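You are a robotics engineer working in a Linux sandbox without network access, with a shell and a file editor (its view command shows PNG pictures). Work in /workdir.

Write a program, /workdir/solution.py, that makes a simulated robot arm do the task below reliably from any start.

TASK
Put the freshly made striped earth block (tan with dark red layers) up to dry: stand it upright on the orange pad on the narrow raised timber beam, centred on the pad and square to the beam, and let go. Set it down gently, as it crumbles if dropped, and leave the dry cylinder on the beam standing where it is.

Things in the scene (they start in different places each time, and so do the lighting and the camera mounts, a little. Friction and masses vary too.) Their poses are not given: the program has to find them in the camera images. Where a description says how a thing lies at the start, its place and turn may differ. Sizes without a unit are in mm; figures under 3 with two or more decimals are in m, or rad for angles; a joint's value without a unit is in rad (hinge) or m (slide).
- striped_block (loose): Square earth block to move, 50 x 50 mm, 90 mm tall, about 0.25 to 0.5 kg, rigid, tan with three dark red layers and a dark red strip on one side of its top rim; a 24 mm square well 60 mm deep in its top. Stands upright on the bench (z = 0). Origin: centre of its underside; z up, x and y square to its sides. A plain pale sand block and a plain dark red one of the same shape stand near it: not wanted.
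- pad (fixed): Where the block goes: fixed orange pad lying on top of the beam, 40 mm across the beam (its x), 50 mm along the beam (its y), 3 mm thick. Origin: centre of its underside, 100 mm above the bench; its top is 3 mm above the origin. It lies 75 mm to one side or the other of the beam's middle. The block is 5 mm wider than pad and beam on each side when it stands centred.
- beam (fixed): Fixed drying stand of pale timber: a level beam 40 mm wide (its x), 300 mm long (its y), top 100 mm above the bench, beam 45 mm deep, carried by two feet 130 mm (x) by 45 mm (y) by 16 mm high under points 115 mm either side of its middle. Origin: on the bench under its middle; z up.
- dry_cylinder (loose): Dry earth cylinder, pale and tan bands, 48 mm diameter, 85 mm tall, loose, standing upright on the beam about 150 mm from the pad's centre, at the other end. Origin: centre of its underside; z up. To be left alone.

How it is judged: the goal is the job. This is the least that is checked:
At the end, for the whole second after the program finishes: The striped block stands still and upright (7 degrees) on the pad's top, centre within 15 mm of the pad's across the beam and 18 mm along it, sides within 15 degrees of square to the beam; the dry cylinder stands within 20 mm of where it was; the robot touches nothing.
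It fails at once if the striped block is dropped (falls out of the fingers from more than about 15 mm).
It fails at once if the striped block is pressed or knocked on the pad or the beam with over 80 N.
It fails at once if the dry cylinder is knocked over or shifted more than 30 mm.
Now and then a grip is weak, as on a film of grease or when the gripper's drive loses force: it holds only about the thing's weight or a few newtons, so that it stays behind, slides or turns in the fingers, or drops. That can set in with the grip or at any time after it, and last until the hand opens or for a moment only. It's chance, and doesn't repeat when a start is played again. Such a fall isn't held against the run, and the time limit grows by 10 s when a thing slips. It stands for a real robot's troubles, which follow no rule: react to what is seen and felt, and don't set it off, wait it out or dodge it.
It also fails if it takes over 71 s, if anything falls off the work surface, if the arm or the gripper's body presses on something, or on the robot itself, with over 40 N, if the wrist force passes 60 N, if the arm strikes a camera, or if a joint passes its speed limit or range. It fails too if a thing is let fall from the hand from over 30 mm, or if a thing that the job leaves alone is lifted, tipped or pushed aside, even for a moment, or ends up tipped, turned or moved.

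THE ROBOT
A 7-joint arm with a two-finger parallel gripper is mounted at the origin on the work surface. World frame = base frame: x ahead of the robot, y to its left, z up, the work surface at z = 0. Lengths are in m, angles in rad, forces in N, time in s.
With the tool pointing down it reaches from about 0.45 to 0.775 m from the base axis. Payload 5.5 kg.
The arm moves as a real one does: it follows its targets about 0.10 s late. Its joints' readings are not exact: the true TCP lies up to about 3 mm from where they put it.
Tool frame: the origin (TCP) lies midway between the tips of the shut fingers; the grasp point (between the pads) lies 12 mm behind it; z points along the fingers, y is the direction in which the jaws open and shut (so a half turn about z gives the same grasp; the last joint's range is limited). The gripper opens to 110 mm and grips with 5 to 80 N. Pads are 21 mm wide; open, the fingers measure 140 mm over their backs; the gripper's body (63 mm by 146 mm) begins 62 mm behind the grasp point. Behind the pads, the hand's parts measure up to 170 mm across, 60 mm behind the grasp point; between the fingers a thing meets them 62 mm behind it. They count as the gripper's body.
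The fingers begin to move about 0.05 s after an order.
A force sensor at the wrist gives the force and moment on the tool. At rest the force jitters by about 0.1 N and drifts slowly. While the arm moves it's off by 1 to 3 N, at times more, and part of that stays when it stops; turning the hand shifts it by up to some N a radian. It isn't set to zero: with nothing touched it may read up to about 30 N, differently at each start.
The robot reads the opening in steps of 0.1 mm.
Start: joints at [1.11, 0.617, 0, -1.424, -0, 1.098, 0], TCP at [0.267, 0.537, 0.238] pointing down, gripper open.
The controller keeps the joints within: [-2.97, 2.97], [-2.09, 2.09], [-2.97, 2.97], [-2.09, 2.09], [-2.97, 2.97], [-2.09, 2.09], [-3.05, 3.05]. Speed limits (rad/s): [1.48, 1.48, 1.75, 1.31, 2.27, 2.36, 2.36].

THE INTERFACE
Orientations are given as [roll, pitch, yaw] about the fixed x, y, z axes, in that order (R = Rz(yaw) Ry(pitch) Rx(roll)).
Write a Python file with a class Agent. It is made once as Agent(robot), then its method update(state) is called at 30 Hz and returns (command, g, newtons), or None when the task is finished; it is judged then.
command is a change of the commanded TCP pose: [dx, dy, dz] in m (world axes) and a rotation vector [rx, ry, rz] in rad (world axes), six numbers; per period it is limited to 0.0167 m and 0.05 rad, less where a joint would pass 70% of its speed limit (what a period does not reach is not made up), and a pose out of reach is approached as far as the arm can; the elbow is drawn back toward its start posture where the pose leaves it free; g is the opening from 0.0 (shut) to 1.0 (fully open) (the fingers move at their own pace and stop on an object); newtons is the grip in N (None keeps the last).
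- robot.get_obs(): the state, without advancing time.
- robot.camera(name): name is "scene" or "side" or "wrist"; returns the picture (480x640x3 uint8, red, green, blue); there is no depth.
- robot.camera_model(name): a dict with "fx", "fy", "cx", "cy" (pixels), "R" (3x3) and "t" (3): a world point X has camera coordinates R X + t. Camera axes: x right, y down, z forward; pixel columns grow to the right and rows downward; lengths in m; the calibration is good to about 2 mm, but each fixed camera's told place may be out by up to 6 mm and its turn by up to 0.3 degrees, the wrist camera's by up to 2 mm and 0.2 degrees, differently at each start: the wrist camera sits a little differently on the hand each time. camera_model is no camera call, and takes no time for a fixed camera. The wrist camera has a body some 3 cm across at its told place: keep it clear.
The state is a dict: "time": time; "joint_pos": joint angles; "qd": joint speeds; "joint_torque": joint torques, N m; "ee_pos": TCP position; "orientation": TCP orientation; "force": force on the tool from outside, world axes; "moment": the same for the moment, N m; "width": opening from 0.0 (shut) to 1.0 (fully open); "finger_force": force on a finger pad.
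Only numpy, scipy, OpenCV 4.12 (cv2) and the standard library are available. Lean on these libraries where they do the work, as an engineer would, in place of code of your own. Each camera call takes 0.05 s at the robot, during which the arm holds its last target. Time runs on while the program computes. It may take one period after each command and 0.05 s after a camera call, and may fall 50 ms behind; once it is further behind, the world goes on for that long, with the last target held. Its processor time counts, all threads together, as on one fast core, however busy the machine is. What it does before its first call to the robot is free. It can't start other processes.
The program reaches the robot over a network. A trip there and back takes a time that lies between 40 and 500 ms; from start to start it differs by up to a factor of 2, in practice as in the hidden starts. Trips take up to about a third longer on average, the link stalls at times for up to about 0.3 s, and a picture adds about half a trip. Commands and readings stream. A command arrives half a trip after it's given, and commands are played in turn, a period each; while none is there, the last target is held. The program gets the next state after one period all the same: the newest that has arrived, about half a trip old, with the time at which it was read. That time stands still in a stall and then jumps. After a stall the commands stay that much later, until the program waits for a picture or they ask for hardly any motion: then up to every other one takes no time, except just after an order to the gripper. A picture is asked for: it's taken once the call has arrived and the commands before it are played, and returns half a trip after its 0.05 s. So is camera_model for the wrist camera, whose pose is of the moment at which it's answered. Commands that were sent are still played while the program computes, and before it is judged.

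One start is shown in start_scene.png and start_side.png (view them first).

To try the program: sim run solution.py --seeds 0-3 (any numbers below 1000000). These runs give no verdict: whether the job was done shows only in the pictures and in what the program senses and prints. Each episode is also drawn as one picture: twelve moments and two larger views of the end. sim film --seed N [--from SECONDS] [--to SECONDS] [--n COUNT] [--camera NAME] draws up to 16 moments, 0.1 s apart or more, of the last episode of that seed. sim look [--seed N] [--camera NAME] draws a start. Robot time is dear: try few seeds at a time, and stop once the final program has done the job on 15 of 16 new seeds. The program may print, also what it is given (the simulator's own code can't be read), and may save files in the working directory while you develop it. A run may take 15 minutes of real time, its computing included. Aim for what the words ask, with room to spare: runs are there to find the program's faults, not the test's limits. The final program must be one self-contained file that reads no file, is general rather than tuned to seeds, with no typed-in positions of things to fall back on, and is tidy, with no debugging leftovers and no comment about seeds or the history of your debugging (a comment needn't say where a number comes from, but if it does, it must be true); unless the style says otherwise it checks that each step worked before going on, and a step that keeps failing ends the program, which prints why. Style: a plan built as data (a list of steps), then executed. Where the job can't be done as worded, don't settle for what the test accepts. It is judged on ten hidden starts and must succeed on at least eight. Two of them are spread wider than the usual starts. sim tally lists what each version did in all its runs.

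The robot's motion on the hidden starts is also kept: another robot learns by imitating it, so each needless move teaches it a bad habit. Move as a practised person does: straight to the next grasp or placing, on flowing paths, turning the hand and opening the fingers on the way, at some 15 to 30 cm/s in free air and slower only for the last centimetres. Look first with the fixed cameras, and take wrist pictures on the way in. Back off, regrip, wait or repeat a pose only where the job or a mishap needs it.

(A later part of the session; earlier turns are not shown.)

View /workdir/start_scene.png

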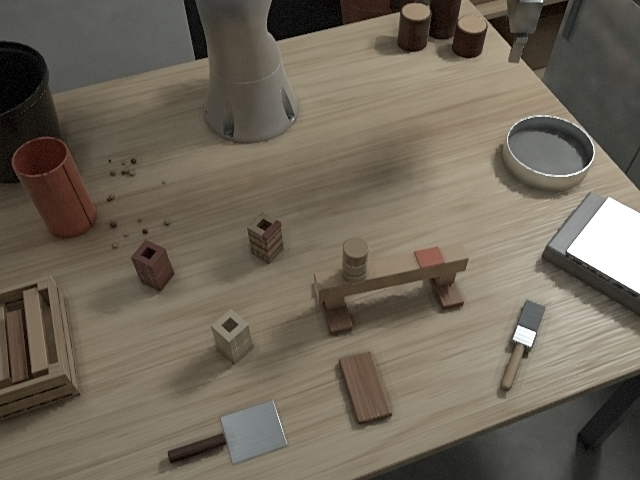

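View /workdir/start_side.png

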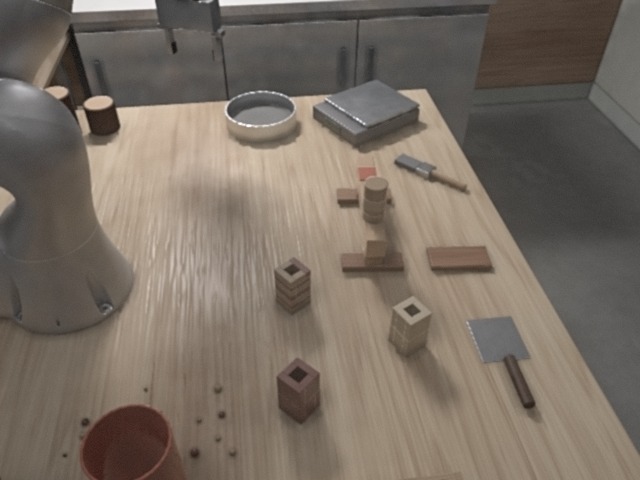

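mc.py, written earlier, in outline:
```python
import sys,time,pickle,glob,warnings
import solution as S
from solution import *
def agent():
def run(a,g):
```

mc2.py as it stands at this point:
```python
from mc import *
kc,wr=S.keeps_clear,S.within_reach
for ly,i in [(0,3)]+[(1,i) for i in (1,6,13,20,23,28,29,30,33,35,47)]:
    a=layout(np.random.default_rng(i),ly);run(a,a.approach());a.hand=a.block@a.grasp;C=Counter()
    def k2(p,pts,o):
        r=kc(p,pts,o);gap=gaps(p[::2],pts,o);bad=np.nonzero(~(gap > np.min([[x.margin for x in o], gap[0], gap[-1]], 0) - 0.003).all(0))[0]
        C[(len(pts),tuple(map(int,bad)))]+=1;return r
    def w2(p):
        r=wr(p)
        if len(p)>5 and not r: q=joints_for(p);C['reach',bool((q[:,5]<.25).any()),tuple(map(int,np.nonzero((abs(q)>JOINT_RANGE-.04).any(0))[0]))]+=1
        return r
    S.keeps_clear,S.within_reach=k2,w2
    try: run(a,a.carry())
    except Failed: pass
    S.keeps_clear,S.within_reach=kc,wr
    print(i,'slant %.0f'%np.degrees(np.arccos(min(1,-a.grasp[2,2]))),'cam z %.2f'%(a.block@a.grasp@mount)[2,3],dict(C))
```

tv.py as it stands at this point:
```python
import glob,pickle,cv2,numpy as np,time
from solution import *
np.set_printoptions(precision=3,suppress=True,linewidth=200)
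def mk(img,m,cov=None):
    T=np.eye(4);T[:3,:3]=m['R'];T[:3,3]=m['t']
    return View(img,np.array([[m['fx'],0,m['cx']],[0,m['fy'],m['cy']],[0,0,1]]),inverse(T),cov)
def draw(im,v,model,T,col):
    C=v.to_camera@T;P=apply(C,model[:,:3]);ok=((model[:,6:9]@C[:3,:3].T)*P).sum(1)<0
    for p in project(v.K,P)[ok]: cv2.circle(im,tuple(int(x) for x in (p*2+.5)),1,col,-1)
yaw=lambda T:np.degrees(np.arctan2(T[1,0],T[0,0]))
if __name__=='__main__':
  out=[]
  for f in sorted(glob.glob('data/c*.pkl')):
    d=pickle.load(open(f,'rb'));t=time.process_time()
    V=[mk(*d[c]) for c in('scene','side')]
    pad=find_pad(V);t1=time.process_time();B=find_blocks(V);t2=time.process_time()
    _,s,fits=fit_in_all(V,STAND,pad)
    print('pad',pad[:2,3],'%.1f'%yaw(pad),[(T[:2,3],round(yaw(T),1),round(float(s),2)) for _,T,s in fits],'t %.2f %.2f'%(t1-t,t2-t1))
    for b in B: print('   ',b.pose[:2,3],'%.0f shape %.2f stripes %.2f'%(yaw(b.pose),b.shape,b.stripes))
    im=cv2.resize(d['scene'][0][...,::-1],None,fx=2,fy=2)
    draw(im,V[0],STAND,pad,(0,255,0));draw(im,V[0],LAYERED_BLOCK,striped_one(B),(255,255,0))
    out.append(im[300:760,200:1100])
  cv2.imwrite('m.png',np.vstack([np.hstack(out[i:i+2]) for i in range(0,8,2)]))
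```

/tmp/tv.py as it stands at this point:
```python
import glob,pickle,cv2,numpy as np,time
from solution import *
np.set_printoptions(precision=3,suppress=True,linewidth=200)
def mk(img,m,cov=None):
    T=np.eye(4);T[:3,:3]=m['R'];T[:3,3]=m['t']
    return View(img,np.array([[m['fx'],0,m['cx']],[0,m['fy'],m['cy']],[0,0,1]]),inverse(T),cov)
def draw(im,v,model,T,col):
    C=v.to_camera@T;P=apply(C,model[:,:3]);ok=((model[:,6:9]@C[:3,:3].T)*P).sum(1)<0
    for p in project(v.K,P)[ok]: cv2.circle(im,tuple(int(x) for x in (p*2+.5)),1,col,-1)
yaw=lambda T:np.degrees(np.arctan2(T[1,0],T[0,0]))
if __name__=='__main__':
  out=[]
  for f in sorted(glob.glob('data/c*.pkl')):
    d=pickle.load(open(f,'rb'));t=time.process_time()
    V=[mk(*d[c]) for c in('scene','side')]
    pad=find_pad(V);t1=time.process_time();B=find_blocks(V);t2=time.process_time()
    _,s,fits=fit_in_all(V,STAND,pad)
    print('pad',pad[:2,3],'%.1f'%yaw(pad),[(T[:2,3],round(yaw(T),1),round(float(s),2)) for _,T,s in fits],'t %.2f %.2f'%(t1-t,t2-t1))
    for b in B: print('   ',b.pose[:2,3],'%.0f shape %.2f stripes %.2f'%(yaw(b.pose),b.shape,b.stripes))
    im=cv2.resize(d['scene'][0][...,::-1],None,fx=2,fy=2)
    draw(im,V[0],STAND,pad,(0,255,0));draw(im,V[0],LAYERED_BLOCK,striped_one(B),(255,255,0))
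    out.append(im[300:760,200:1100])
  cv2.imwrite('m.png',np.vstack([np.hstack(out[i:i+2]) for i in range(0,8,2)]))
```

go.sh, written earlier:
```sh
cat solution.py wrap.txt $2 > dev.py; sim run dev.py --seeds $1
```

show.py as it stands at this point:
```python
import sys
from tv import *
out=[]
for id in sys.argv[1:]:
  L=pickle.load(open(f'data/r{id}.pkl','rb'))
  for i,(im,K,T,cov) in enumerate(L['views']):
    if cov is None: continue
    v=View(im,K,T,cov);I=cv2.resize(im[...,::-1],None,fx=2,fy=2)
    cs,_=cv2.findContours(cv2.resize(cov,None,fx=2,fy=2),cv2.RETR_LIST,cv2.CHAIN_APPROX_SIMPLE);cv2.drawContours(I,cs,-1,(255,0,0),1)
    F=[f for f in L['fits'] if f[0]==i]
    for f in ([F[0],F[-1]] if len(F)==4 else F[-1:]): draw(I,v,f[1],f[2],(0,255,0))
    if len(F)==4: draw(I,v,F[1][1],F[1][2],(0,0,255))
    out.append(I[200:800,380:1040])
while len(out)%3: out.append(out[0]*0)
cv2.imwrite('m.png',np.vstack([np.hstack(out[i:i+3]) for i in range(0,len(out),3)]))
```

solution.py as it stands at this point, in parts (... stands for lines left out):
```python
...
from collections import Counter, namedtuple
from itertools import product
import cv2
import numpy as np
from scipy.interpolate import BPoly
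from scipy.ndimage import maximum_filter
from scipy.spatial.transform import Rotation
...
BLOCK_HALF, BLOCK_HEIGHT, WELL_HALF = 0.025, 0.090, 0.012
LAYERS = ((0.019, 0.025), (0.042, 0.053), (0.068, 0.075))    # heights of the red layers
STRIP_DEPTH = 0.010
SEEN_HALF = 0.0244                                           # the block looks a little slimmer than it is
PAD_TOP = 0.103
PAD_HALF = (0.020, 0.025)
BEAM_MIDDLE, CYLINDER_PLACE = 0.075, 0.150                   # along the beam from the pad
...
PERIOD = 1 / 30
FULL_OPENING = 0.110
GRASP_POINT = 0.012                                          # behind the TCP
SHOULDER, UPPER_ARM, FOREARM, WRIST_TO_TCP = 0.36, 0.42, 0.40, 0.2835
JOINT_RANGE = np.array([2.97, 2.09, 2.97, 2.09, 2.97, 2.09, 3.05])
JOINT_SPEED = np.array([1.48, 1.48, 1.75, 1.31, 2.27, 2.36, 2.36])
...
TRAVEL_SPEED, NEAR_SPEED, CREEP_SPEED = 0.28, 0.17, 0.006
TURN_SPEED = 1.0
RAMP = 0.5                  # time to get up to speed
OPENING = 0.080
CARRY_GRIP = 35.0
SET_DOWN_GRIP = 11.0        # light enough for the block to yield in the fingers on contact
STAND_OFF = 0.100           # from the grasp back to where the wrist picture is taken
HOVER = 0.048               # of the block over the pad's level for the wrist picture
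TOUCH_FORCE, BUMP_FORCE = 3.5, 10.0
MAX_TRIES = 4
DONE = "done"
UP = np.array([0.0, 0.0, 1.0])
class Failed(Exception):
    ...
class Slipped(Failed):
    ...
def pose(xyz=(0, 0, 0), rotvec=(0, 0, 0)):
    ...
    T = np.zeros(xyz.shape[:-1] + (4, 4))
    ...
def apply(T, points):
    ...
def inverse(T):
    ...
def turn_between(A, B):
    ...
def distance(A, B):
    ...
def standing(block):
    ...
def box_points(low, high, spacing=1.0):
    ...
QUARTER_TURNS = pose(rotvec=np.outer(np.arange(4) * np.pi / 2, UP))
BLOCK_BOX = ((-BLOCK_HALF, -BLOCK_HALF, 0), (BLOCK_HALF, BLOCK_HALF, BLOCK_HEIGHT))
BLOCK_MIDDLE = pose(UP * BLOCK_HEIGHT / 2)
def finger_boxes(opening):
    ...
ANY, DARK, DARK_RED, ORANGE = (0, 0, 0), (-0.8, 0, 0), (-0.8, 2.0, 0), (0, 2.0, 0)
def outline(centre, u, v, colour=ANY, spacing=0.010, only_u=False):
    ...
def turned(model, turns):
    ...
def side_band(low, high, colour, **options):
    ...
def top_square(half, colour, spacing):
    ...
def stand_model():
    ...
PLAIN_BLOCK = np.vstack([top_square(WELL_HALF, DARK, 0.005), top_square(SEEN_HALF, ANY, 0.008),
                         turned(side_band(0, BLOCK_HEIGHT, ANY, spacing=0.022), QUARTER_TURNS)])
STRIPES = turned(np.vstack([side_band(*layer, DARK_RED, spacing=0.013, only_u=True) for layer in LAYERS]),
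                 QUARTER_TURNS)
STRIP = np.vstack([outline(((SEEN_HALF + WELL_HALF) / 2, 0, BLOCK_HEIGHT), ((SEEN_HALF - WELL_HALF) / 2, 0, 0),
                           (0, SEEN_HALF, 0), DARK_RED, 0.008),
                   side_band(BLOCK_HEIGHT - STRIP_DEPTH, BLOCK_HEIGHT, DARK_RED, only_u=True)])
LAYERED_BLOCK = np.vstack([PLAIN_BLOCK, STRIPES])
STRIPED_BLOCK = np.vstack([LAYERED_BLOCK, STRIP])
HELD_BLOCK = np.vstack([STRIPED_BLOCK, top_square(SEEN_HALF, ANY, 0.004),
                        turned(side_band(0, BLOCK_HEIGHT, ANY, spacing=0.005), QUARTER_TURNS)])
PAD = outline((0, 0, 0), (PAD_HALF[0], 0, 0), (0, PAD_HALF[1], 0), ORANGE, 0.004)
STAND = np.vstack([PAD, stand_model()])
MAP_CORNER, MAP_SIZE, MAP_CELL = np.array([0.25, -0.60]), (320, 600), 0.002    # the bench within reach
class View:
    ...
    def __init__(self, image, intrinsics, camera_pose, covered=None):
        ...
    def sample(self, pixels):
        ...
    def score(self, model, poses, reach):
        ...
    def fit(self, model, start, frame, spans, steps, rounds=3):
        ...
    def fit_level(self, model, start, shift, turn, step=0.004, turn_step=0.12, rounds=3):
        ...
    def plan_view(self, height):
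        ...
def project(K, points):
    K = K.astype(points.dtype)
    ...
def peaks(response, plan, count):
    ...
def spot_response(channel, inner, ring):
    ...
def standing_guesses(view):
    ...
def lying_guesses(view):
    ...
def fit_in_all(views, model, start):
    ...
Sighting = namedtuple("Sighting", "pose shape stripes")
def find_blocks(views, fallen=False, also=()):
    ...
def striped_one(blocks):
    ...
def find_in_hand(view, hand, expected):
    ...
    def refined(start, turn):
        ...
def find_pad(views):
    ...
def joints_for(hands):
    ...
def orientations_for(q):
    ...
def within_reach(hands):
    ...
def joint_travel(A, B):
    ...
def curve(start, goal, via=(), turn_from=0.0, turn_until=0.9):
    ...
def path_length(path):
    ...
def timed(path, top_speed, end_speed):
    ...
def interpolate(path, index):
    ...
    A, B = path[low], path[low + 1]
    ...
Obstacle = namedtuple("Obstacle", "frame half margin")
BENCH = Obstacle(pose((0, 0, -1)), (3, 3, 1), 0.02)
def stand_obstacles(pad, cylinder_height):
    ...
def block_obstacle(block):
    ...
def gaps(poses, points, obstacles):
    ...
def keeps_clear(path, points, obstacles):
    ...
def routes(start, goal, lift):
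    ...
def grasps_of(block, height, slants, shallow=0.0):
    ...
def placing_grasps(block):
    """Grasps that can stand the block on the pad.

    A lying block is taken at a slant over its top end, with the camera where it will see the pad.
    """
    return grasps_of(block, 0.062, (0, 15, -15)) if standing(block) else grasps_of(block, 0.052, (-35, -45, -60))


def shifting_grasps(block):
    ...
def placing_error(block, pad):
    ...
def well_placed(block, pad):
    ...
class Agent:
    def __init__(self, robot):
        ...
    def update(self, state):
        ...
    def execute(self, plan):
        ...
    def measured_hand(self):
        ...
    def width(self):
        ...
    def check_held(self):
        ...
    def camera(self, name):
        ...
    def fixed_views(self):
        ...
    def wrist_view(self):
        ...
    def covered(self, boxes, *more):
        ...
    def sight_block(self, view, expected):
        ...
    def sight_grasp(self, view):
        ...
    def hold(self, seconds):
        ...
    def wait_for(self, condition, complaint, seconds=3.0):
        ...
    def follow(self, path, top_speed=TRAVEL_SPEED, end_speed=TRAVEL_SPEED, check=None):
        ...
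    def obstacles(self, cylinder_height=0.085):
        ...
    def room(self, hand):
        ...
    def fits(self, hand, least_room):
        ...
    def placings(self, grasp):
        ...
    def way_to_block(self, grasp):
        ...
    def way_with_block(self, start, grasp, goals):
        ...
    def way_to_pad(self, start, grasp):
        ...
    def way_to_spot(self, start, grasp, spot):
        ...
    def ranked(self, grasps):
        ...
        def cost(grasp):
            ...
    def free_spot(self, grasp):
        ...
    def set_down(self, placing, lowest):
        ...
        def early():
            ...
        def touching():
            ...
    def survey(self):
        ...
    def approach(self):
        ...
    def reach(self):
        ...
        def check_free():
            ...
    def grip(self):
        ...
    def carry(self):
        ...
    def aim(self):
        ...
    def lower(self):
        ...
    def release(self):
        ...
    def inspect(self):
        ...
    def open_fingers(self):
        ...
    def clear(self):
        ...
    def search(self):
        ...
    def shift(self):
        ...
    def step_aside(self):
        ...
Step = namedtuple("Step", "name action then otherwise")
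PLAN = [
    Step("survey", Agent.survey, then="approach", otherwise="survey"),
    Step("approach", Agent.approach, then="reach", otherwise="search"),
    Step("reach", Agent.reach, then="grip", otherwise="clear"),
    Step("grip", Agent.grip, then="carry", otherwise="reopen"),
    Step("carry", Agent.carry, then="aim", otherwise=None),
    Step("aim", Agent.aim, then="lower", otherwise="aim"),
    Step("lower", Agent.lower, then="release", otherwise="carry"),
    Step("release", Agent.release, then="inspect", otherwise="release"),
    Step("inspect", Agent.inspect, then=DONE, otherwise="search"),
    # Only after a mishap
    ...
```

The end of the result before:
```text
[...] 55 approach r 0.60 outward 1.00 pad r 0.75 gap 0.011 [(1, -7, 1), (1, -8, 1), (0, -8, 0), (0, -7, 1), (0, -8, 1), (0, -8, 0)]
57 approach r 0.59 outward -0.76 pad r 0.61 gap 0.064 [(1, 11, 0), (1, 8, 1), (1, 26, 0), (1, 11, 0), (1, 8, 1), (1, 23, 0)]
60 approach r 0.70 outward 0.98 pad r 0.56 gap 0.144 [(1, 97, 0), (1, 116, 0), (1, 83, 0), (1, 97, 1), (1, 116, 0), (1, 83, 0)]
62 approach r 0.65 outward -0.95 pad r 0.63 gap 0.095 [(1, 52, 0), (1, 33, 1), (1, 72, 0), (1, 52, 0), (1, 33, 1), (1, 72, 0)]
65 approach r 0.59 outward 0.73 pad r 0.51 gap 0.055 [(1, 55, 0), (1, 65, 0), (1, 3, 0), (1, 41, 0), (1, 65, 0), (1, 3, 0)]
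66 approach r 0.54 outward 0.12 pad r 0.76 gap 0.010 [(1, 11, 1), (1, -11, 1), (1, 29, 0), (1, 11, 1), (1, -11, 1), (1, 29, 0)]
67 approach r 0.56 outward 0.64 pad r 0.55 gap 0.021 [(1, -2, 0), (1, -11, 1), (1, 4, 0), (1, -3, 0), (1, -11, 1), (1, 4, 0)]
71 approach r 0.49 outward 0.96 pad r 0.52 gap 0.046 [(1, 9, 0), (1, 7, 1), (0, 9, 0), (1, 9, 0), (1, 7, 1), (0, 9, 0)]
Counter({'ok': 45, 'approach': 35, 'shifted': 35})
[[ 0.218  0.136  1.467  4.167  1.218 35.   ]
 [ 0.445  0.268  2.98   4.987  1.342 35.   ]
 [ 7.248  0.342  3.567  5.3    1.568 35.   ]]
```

```bash
cd /workdir; cat > mc2.py <<'E'
from mc import *
kc,wr=S.keeps_clear,S.within_reach
for i in (28,49,26,62,0,36):
    a=layout(np.random.default_rng(i),1);C=Counter()
    def k2(p,pts,o):
        r=kc(p,pts,o);gap=gaps(p[::2],pts,o);bad=np.nonzero(~(gap > np.min([[x.margin for x in o], gap[0], gap[-1]], 0) - 0.003).all(0))[0]
        if not r: C[sys._getframe(2).f_code.co_name,len(pts),tuple(map(int,bad))]+=1
        return r
    def w2(p):
        r=wr(p)
        if not r: q=joints_for(p);C[sys._getframe(2).f_code.co_name,'reach',bool((q[:,5]<.25).any()),tuple(map(int,np.nonzero((abs(q)>JOINT_RANGE-.04).any(0))[0]))]+=1
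        return r
    S.keeps_clear,S.within_reach=k2,w2
    for n in('way_to_pad','way_to_spot','way_to_block','way_with_block'):
        def mk(n,f):
            def g(*x):
                r=f(*x);C[n,r is not None, len(x[2]) if n=='way_with_block' else 0]+=1;return r
            return g
        setattr(a,n,mk(n,getattr(a,n)))
    try: run(a,a.approach())
    except Failed: pass
    S.keeps_clear,S.within_reach=kc,wr
    print(i,C.most_common(12),'\n')
E
OMP_NUM_THREADS=1 python mc2.py
```

```text
28 [(('placings', 'reach', False, (5,)), 2980), (('way_with_block', False, 0), 2967), (('way_to_pad', False, 0), 2967), (('placings', 'reach', True, ()), 1709), (('placings', 'reach', False, (3,)), 1261), (('<genexpr>', 'reach', False, (5,)), 911), (('<genexpr>', 'reach', False, (3,)), 739), (('<genexpr>', 'reach', False, ()), 140), (('free_spot', 'reach', False, (6,)), 94), (('<genexpr>', 'reach', True, ()), 87), (('free_spot', 'reach', True, ()), 84), (('<genexpr>', 'reach', False, (3, 4)), 76)] 

49 [(('placings', 'reach', False, (5,)), 2829), (('way_with_block', False, 0), 2474), (('way_to_pad', False, 0), 2474), (('placings', 'reach', False, (3,)), 1812), (('<genexpr>', 'reach', False, (3,)), 771), (('<genexpr>', 'reach', False, (5,)), 656), (('<genexpr>', 'reach', True, ()), 87), (('<genexpr>', 'reach', False, ()), 79), (('<genexpr>', 'reach', False, (3, 4)), 61), (('free_spot', 'reach', False, (6,)), 57), (('free_spot', 'reach', True, ()), 53), (('free_spot', 'reach', True, (3,)), 46)] 

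26 [(('placings', 'reach', False, (3,)), 942), (('placings', 'reach', False, (5,)), 478), (('way_with_block', False, 0), 470), (('way_to_pad', False, 0), 470), (('<genexpr>', 'reach', False, (5,)), 269), (('<genexpr>', 'reach', False, (3,)), 178), (('<genexpr>', 'reach', False, ()), 55), (('free_spot', 'reach', False, (6,)), 38), (('<genexpr>', 'reach', False, (3, 4)), 36), (('<genexpr>', 'reach', True, ()), 24), (('free_spot', 'reach', True, (3,)), 13), (('free_spot', 'reach', True, ()), 9)] 

62 [(('way_with_block', False, 0), 1170), (('way_to_pad', False, 0), 1170), (('placings', 'reach', False, (5, 6)), 632), (('placings', 'reach', False, (5,)), 552), (('placings', 'reach', False, (3, 6)), 541), (('<genexpr>', 'reach', False, (5,)), 446), (('<genexpr>', 'reach', False, (3,)), 413), (('placings', 'reach', True, (3,)), 392), (('placings', 'reach', True, ()), 239), (('free_spot', 'reach', True, (3,)), 56), (('<genexpr>', 'reach', True, ()), 52), (('<genexpr>', 'reach', False, ()), 52)] 

0 [(('placings', 'reach', False, (3,)), 1272), (('way_with_block', False, 0), 715), (('way_to_pad', False, 0), 715), (('placings', 'reach', False, (5,)), 678), (('<genexpr>', 'reach', False, (3,)), 439), (('<genexpr>', 'reach', False, (5,)), 275), (('<genexpr>', 'reach', True, ()), 41), (('<genexpr>', 'reach', False, ()), 31), (('free_spot', 'reach', True, (3,)), 28), (('free_spot', 'reach', True, ()), 26), (('<genexpr>', 'reach', True, (3,)), 24), (('free_spot', 'reach', False, (6,)), 15)] 

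36 [(('way_with_block', False, 0), 955), (('way_to_pad', False, 0), 955), (('placings', 'reach', False, (3, 4, 6)), 774), (('<genexpr>', 'reach', False, (5,)), 624), (('placings', 'reach', False, (5, 6)), 486), (('placings', 'reach', False, (6,)), 473), (('<genexpr>', 'reach', False, (3,)), 338), (('placings', 'reach', True, (3,)), 184), (('<genexpr>', 'reach', False, ()), 124), (('<genexpr>', 'reach', True, ()), 86), (('free_spot', 'reach', True, ()), 48), (('free_spot', 'reach', False, (6,)), 36)]
```

```bash
cd /workdir; sed -i 's/(-35, -45, -60))/(35, 45, 60))/' solution.py; export OMP_NUM_THREADS=1; time python mc.py 1 80
```

```text
2 approach r 0.61 outward 0.76 pad r 0.52 gap 0.014 [(1, -3, 0), (1, 4, 1), (1, -14, 0), (1, -3, 0), (1, 4, 1), (1, -14, 0)]
3 approach r 0.41 outward -0.41 pad r 0.45 gap 0.010 [(0, -2, 0), (0, -15, 1), (1, 3, 0), (0, -2, 0), (0, -15, 1), (1, 3, 0)]
9 approach r 0.75 outward -0.79 pad r 0.61 gap 0.039 [(1, -2, 0), (1, -11, 1), (0, 14, 0), (1, -2, 0), (1, -11, 1), (0, 14, 0)]
10 approach r 0.59 outward -0.22 pad r 0.66 gap 0.033 [(1, -3, 0), (1, -11, 1), (1, -20, 0), (1, -2, 0), (1, -11, 1), (1, -20, 0)]
11 approach r 0.47 outward -0.94 pad r 0.51 gap 0.035 [(1, -3, 0), (0, -11, 1), (1, 3, 0), (1, -3, 0), (0, -11, 1), (1, 3, 0)]
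18 approach r 0.58 outward 0.78 pad r 0.53 gap 0.006 [(1, -3, 0), (1, 3, 1), (1, -11, 0), (1, -3, 0), (1, 3, 1), (1, -11, 0)]
43 approach r 0.59 outward -0.68 pad r 0.54 gap 0.007 [(1, -8, 0), (1, -16, 1), (1, -7, 0), (1, -8, 0), (1, -16, 1), (1, -7, 0)]
44 approach r 0.47 outward -0.87 pad r 0.44 gap 0.035 [(1, -3, 0), (0, -2, 1), (1, -3, 0), (1, -2, 0), (0, -2, 1), (1, -3, 0)]
46 approach r 0.52 outward -0.07 pad r 0.47 gap 0.007 [(1, -12, 0), (1, -3, 1), (1, -12, 0), (1, -12, 0), (1, -3, 1), (1, -12, 0)]
54 approach r 0.56 outward -0.68 pad r 0.57 gap 0.030 [(1, -7, 1), (1, -16, 1), (1, -14, 0), (1, -7, 1), (1, -16, 1), (1, -14, 0)]
55 approach r 0.60 outward 1.00 pad r 0.75 gap 0.011 [(1, -7, 1), (1, -8, 1), (0, -8, 0), (0, -7, 1), (0, -8, 1), (0, -8, 0)]
67 approach r 0.56 outward 0.64 pad r 0.55 gap 0.021 [(1, -2, 0), (1, -11, 1), (1, 4, 0), (1, -3, 0), (1, -11, 1), (1, 4, 0)]
Counter({'ok': 68, 'shifted': 38, 'approach': 12})
[[ 0.297  0.138  1.867  3.933  1.228 60.   ]
 [ 0.87   0.89   3.15   5.32   1.389 60.   ]
 [ 2.618  1.373  4.067  7.3    1.582 60.   ]]

real	0m56.825s
user	0m51.325s
sys	0m0.596s
```

```bash
cd /workdir; sed -i 's/grasps_of(L) if/grasps_of(L,.052,(35,-35,45,-45,60,-60)) if/' inj2.txt; sh go.sh 5-8 inj2.txt
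```

```text
seed 5: ran (44.6 s, 5.15 s of it while the program computed)
  peaks (forces smoothed over 0.04 s; joint_speed as a share of its limit): {'wrist_N': 19.53, 'joint_speed': 0.41}
  printed:
    log 323809077
    laid at [ 0.5776 -0.0389  0.025 ] axis [ 0.8632 -0.5049  0.    ] strip [-0.  0.  1.]
    Seen 7.9 mm across, -11.7 mm along and -17.5 degrees off the pad.
    39.3 s, inspect: the block stands off the pad's centre
    The block stands on the pad.
    survey@0.0 clear@17.5 search@17.5 approach@18.3 reach@24.9 [0.29, 0.24] grip@26.9 carry@27.5 aim@32.5 [0.36, 0.37, 0.37, 0.35, 0.25, 0.37, 0.36, 0.36, 0.26, 0.83, 0.50] lower@33.2 release@37.1 inspect@38.6 [0.37, 0.36] search@39.3
    block [0.5503 0.1659 0.103 ] pad [0.5519 0.1657]
seed 6: ran (67.03 s, 9.24 s of it while the program computed)
  peaks (forces smoothed over 0.04 s; joint_speed as a share of its limit): {'wrist_N': 20.51, 'joint_speed': 0.51}
  printed:
    log 323745315
    laid at [ 0.6087 -0.0918  0.025 ] axis [0.0463 0.9989 0.    ] strip [-0.9989  0.0463 -0.    ]
    23.8 s, reach: the striped block is not where it was expected
    36.2 s: the block has shifted in the fingers
    42.3 s, inspect: the striped block is not where it was expected
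    Seen 4.3 mm across, -3.2 mm along and -9.0 degrees off the pad.
    62.4 s, inspect: the block stands off the pad's centre
    The block stands on the pad.
    survey@0.0 clear@16.9 search@16.9 approach@17.7 reach@23.1 [0.24, 0.21] clear@23.8 search@24.9 approach@25.6 reach@30.1 [0.45, 0.47] grip@31.9 carry@32.4 aim@35.6 [0.41, 0.46, 0.55, 0.53, 0.46, 0.46, 0.55, 0.54, 0.45, 0.77, 0.46] lower@36.2 release@40.2 inspect@41.6 [0.13, 0.11] search@42.3 approach@43.0 reach@49.5 [0.30, 0.25] grip@51.2 carry@51.7 aim@56.5 [0.34, 0.35, 0.36, 0.34, 0.31, 0.35, 0.33, 0.33, 0.30, 0.75, 0.44] lower@57.1 release@60.3 inspect@61.7 [0.36, 0.36] search@62.4
    block [0.4313 0.0674 0.103 ] pad [0.4309 0.0658]
seed 7: stopped at 71.00 s: out of time (71.0 s, 5.51 s of it while the program computed)
  peaks (forces smoothed over 0.04 s; joint_speed as a share of its limit): {'wrist_N': 20.56, 'joint_speed': 0.53}
  printed:
    log 323742060
    laid at [ 0.4187 -0.0717  0.025 ] axis [-0.0864  0.9963  0.    ] strip [0.9963 0.0864 0.    ]
    44.1 s: the block has shifted in the fingers
    53.1 s: the block has shifted in the fingers
    53.1 s, lower: the block has not come to stand on the pad
    62.1 s, lower: the block has not come to stand on the pad
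    70.6 s, lower: the block has not come to stand on the pad
seed 8: ran (62.63 s, 9.78 s of it while the program computed)
  peaks (forces smoothed over 0.04 s; joint_speed as a share of its limit): {'wrist_N': 24.02, 'joint_speed': 0.57}
  printed:
    log 323747227
    laid at [0.5496 0.0003 0.025 ] axis [-0.0403 -0.9992  0.    ] strip [-0.9992  0.0403  0.    ]
    38.3 s: the block has shifted in the fingers
    Seen -1.3 mm across, -14.0 mm along and 3.2 degrees off the pad.
    45.8 s, inspect: the block stands off the pad's centre
    46.4 s, search: the striped block is not in sight
    50.3 s, search: the striped block is not in sight
    54.7 s, search: the striped block is not in sight
    58.7 s, search: the striped block is not in sight
    Stopped: the step 'search' cannot be done: the striped block is not in sight.
    survey@0.0 clear@16.0 search@16.0 approach@16.6 reach@22.0 [0.30, 0.26] grip@23.8 shift@24.3 approach@29.5 reach@30.7 [0.30, 0.26] grip@32.6 carry@33.0 aim@37.7 [0.21, 0.30, 0.33, 0.33, 0.26, 0.31, 0.33, 0.32, 0.23, 0.89, 0.61] lower@38.3 release@43.8 inspect@45.2 [0.29, 0.29] search@45.8 step aside@46.4 search@49.7 step aside@50.3 search@54.1 step aside@54.7 search@58.1
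    block [0.4711 0.3471 0.103 ] pad [0.4734 0.3332]
seed 5 drawn, picture: /workdir/pics/film_35_5.png
seed 6 drawn, picture: /workdir/pics/film_35_6.png
seed 7 drawn, picture: /workdir/pics/film_35_7.png
seed 8 drawn, picture: /workdir/pics/film_35_8.png
4 run
```

```bash
cd /workdir; sed -i 's/for f in (\[F\[0\],F\[-1\]\] if len(F)==4 else F\[-1:\])/for f in ([F[0],F[-1]] if len(F)==11 else F[-1:])/; /len(F)==4: draw/d; s/I\[200:800,380:1040\]/I[100:800,380:1040]/' show.py; python show.py 323809077 323747227; python -c "
import cv2;i=cv2.imread('m.png');print(i.shape);cv2.imwrite('m.png',i[:2100])"
```

View /workdir/m.png

View /workdir/pics/film_35_8.png

```text
(3500, 1980, 3)
```

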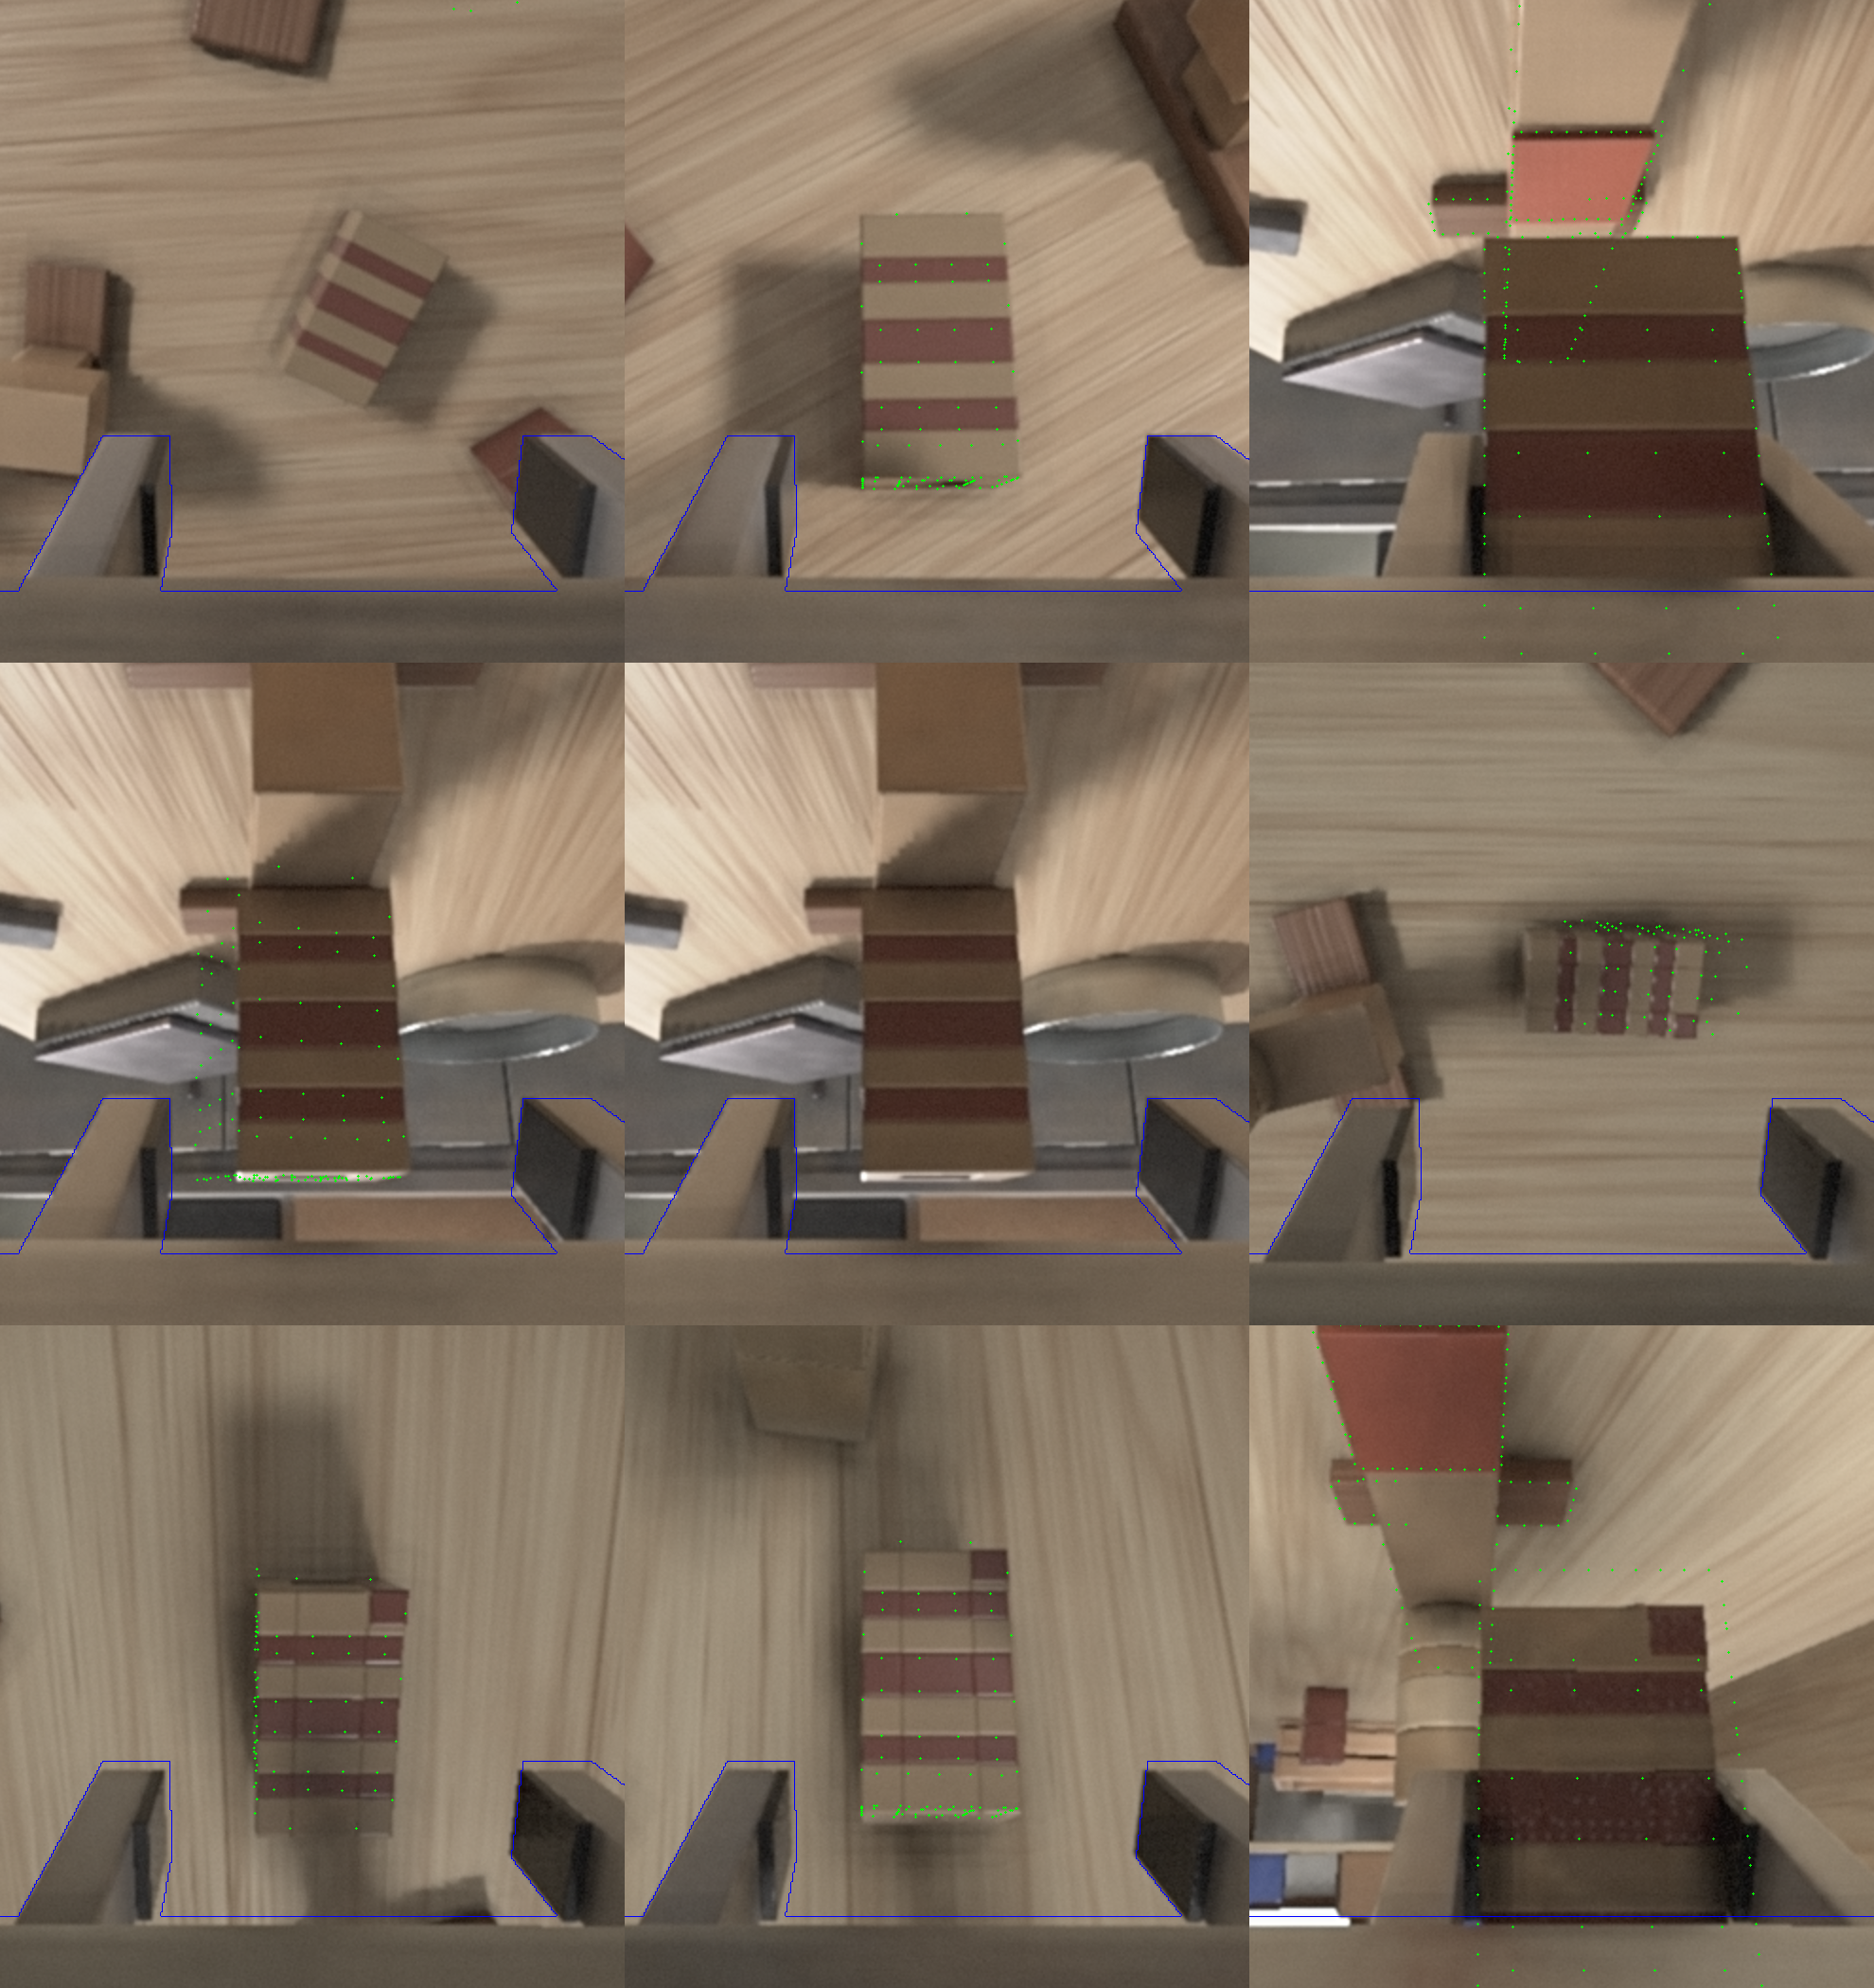

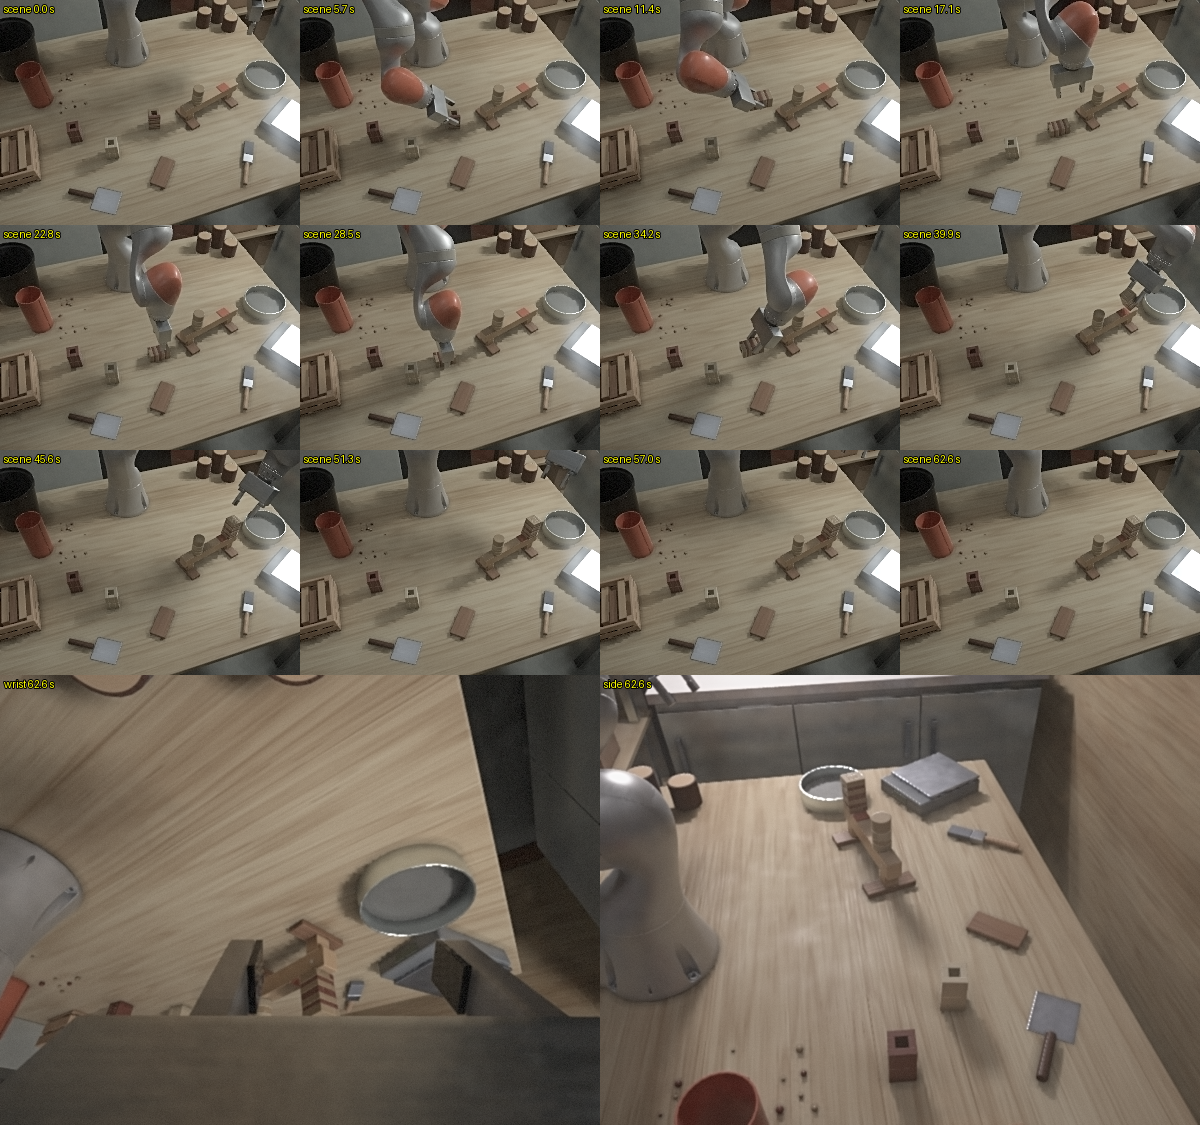

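```bash
cd /workdir; cat > t3.py <<'E'
from tv import *
out=[]
for id,i,c in (('323809077',None,[(861,214),(1003,213),(1020,476),(861,476)]),('323747227',None,[(863,1550),(1007,1550),(1020,1812),(861,1812)]),('323809077',None,[(863,888),(1014,888),(1033,1171),(861,1171)])):
    im=cv2.imread('m.png');c=np.float32(c)*1980/1874
    H=cv2.getPerspectiveTransform(c,np.float32([(50,50),(550,50),(550,950),(50,950)]))
    w=cv2.warpPerspective(im,H,(600,1000));out.append(w)
    L=np.log(np.median(w[:,100:400].astype(float),1)+8);r=L[:,2]-L[:,1];th=(np.percentile(r[60:940],15)+np.percentile(r[60:940],85))/2
    print((np.nonzero(np.diff(r>th))[0]-50)/10)
    if len(out)==2: L=np.log(np.median(w[:,470:530].astype(float),1)+8);r=L[:,2]-L[:,1];print((np.nonzero(np.diff(r>th))[0]-50)/10)
E
python t3.py
```

```text
[16.4 25.  38.5 53.2 65.6 75.2]
[15.3 24.2 37.3 51.3 65.5 73.7]
[ 0.  10.2 15.5 15.6 15.7 23.6 37.3 50.7 65.7 73.3]
[-0.5 -0.4 16.6 25.3 39.  53.2 65.9 75.1]
```

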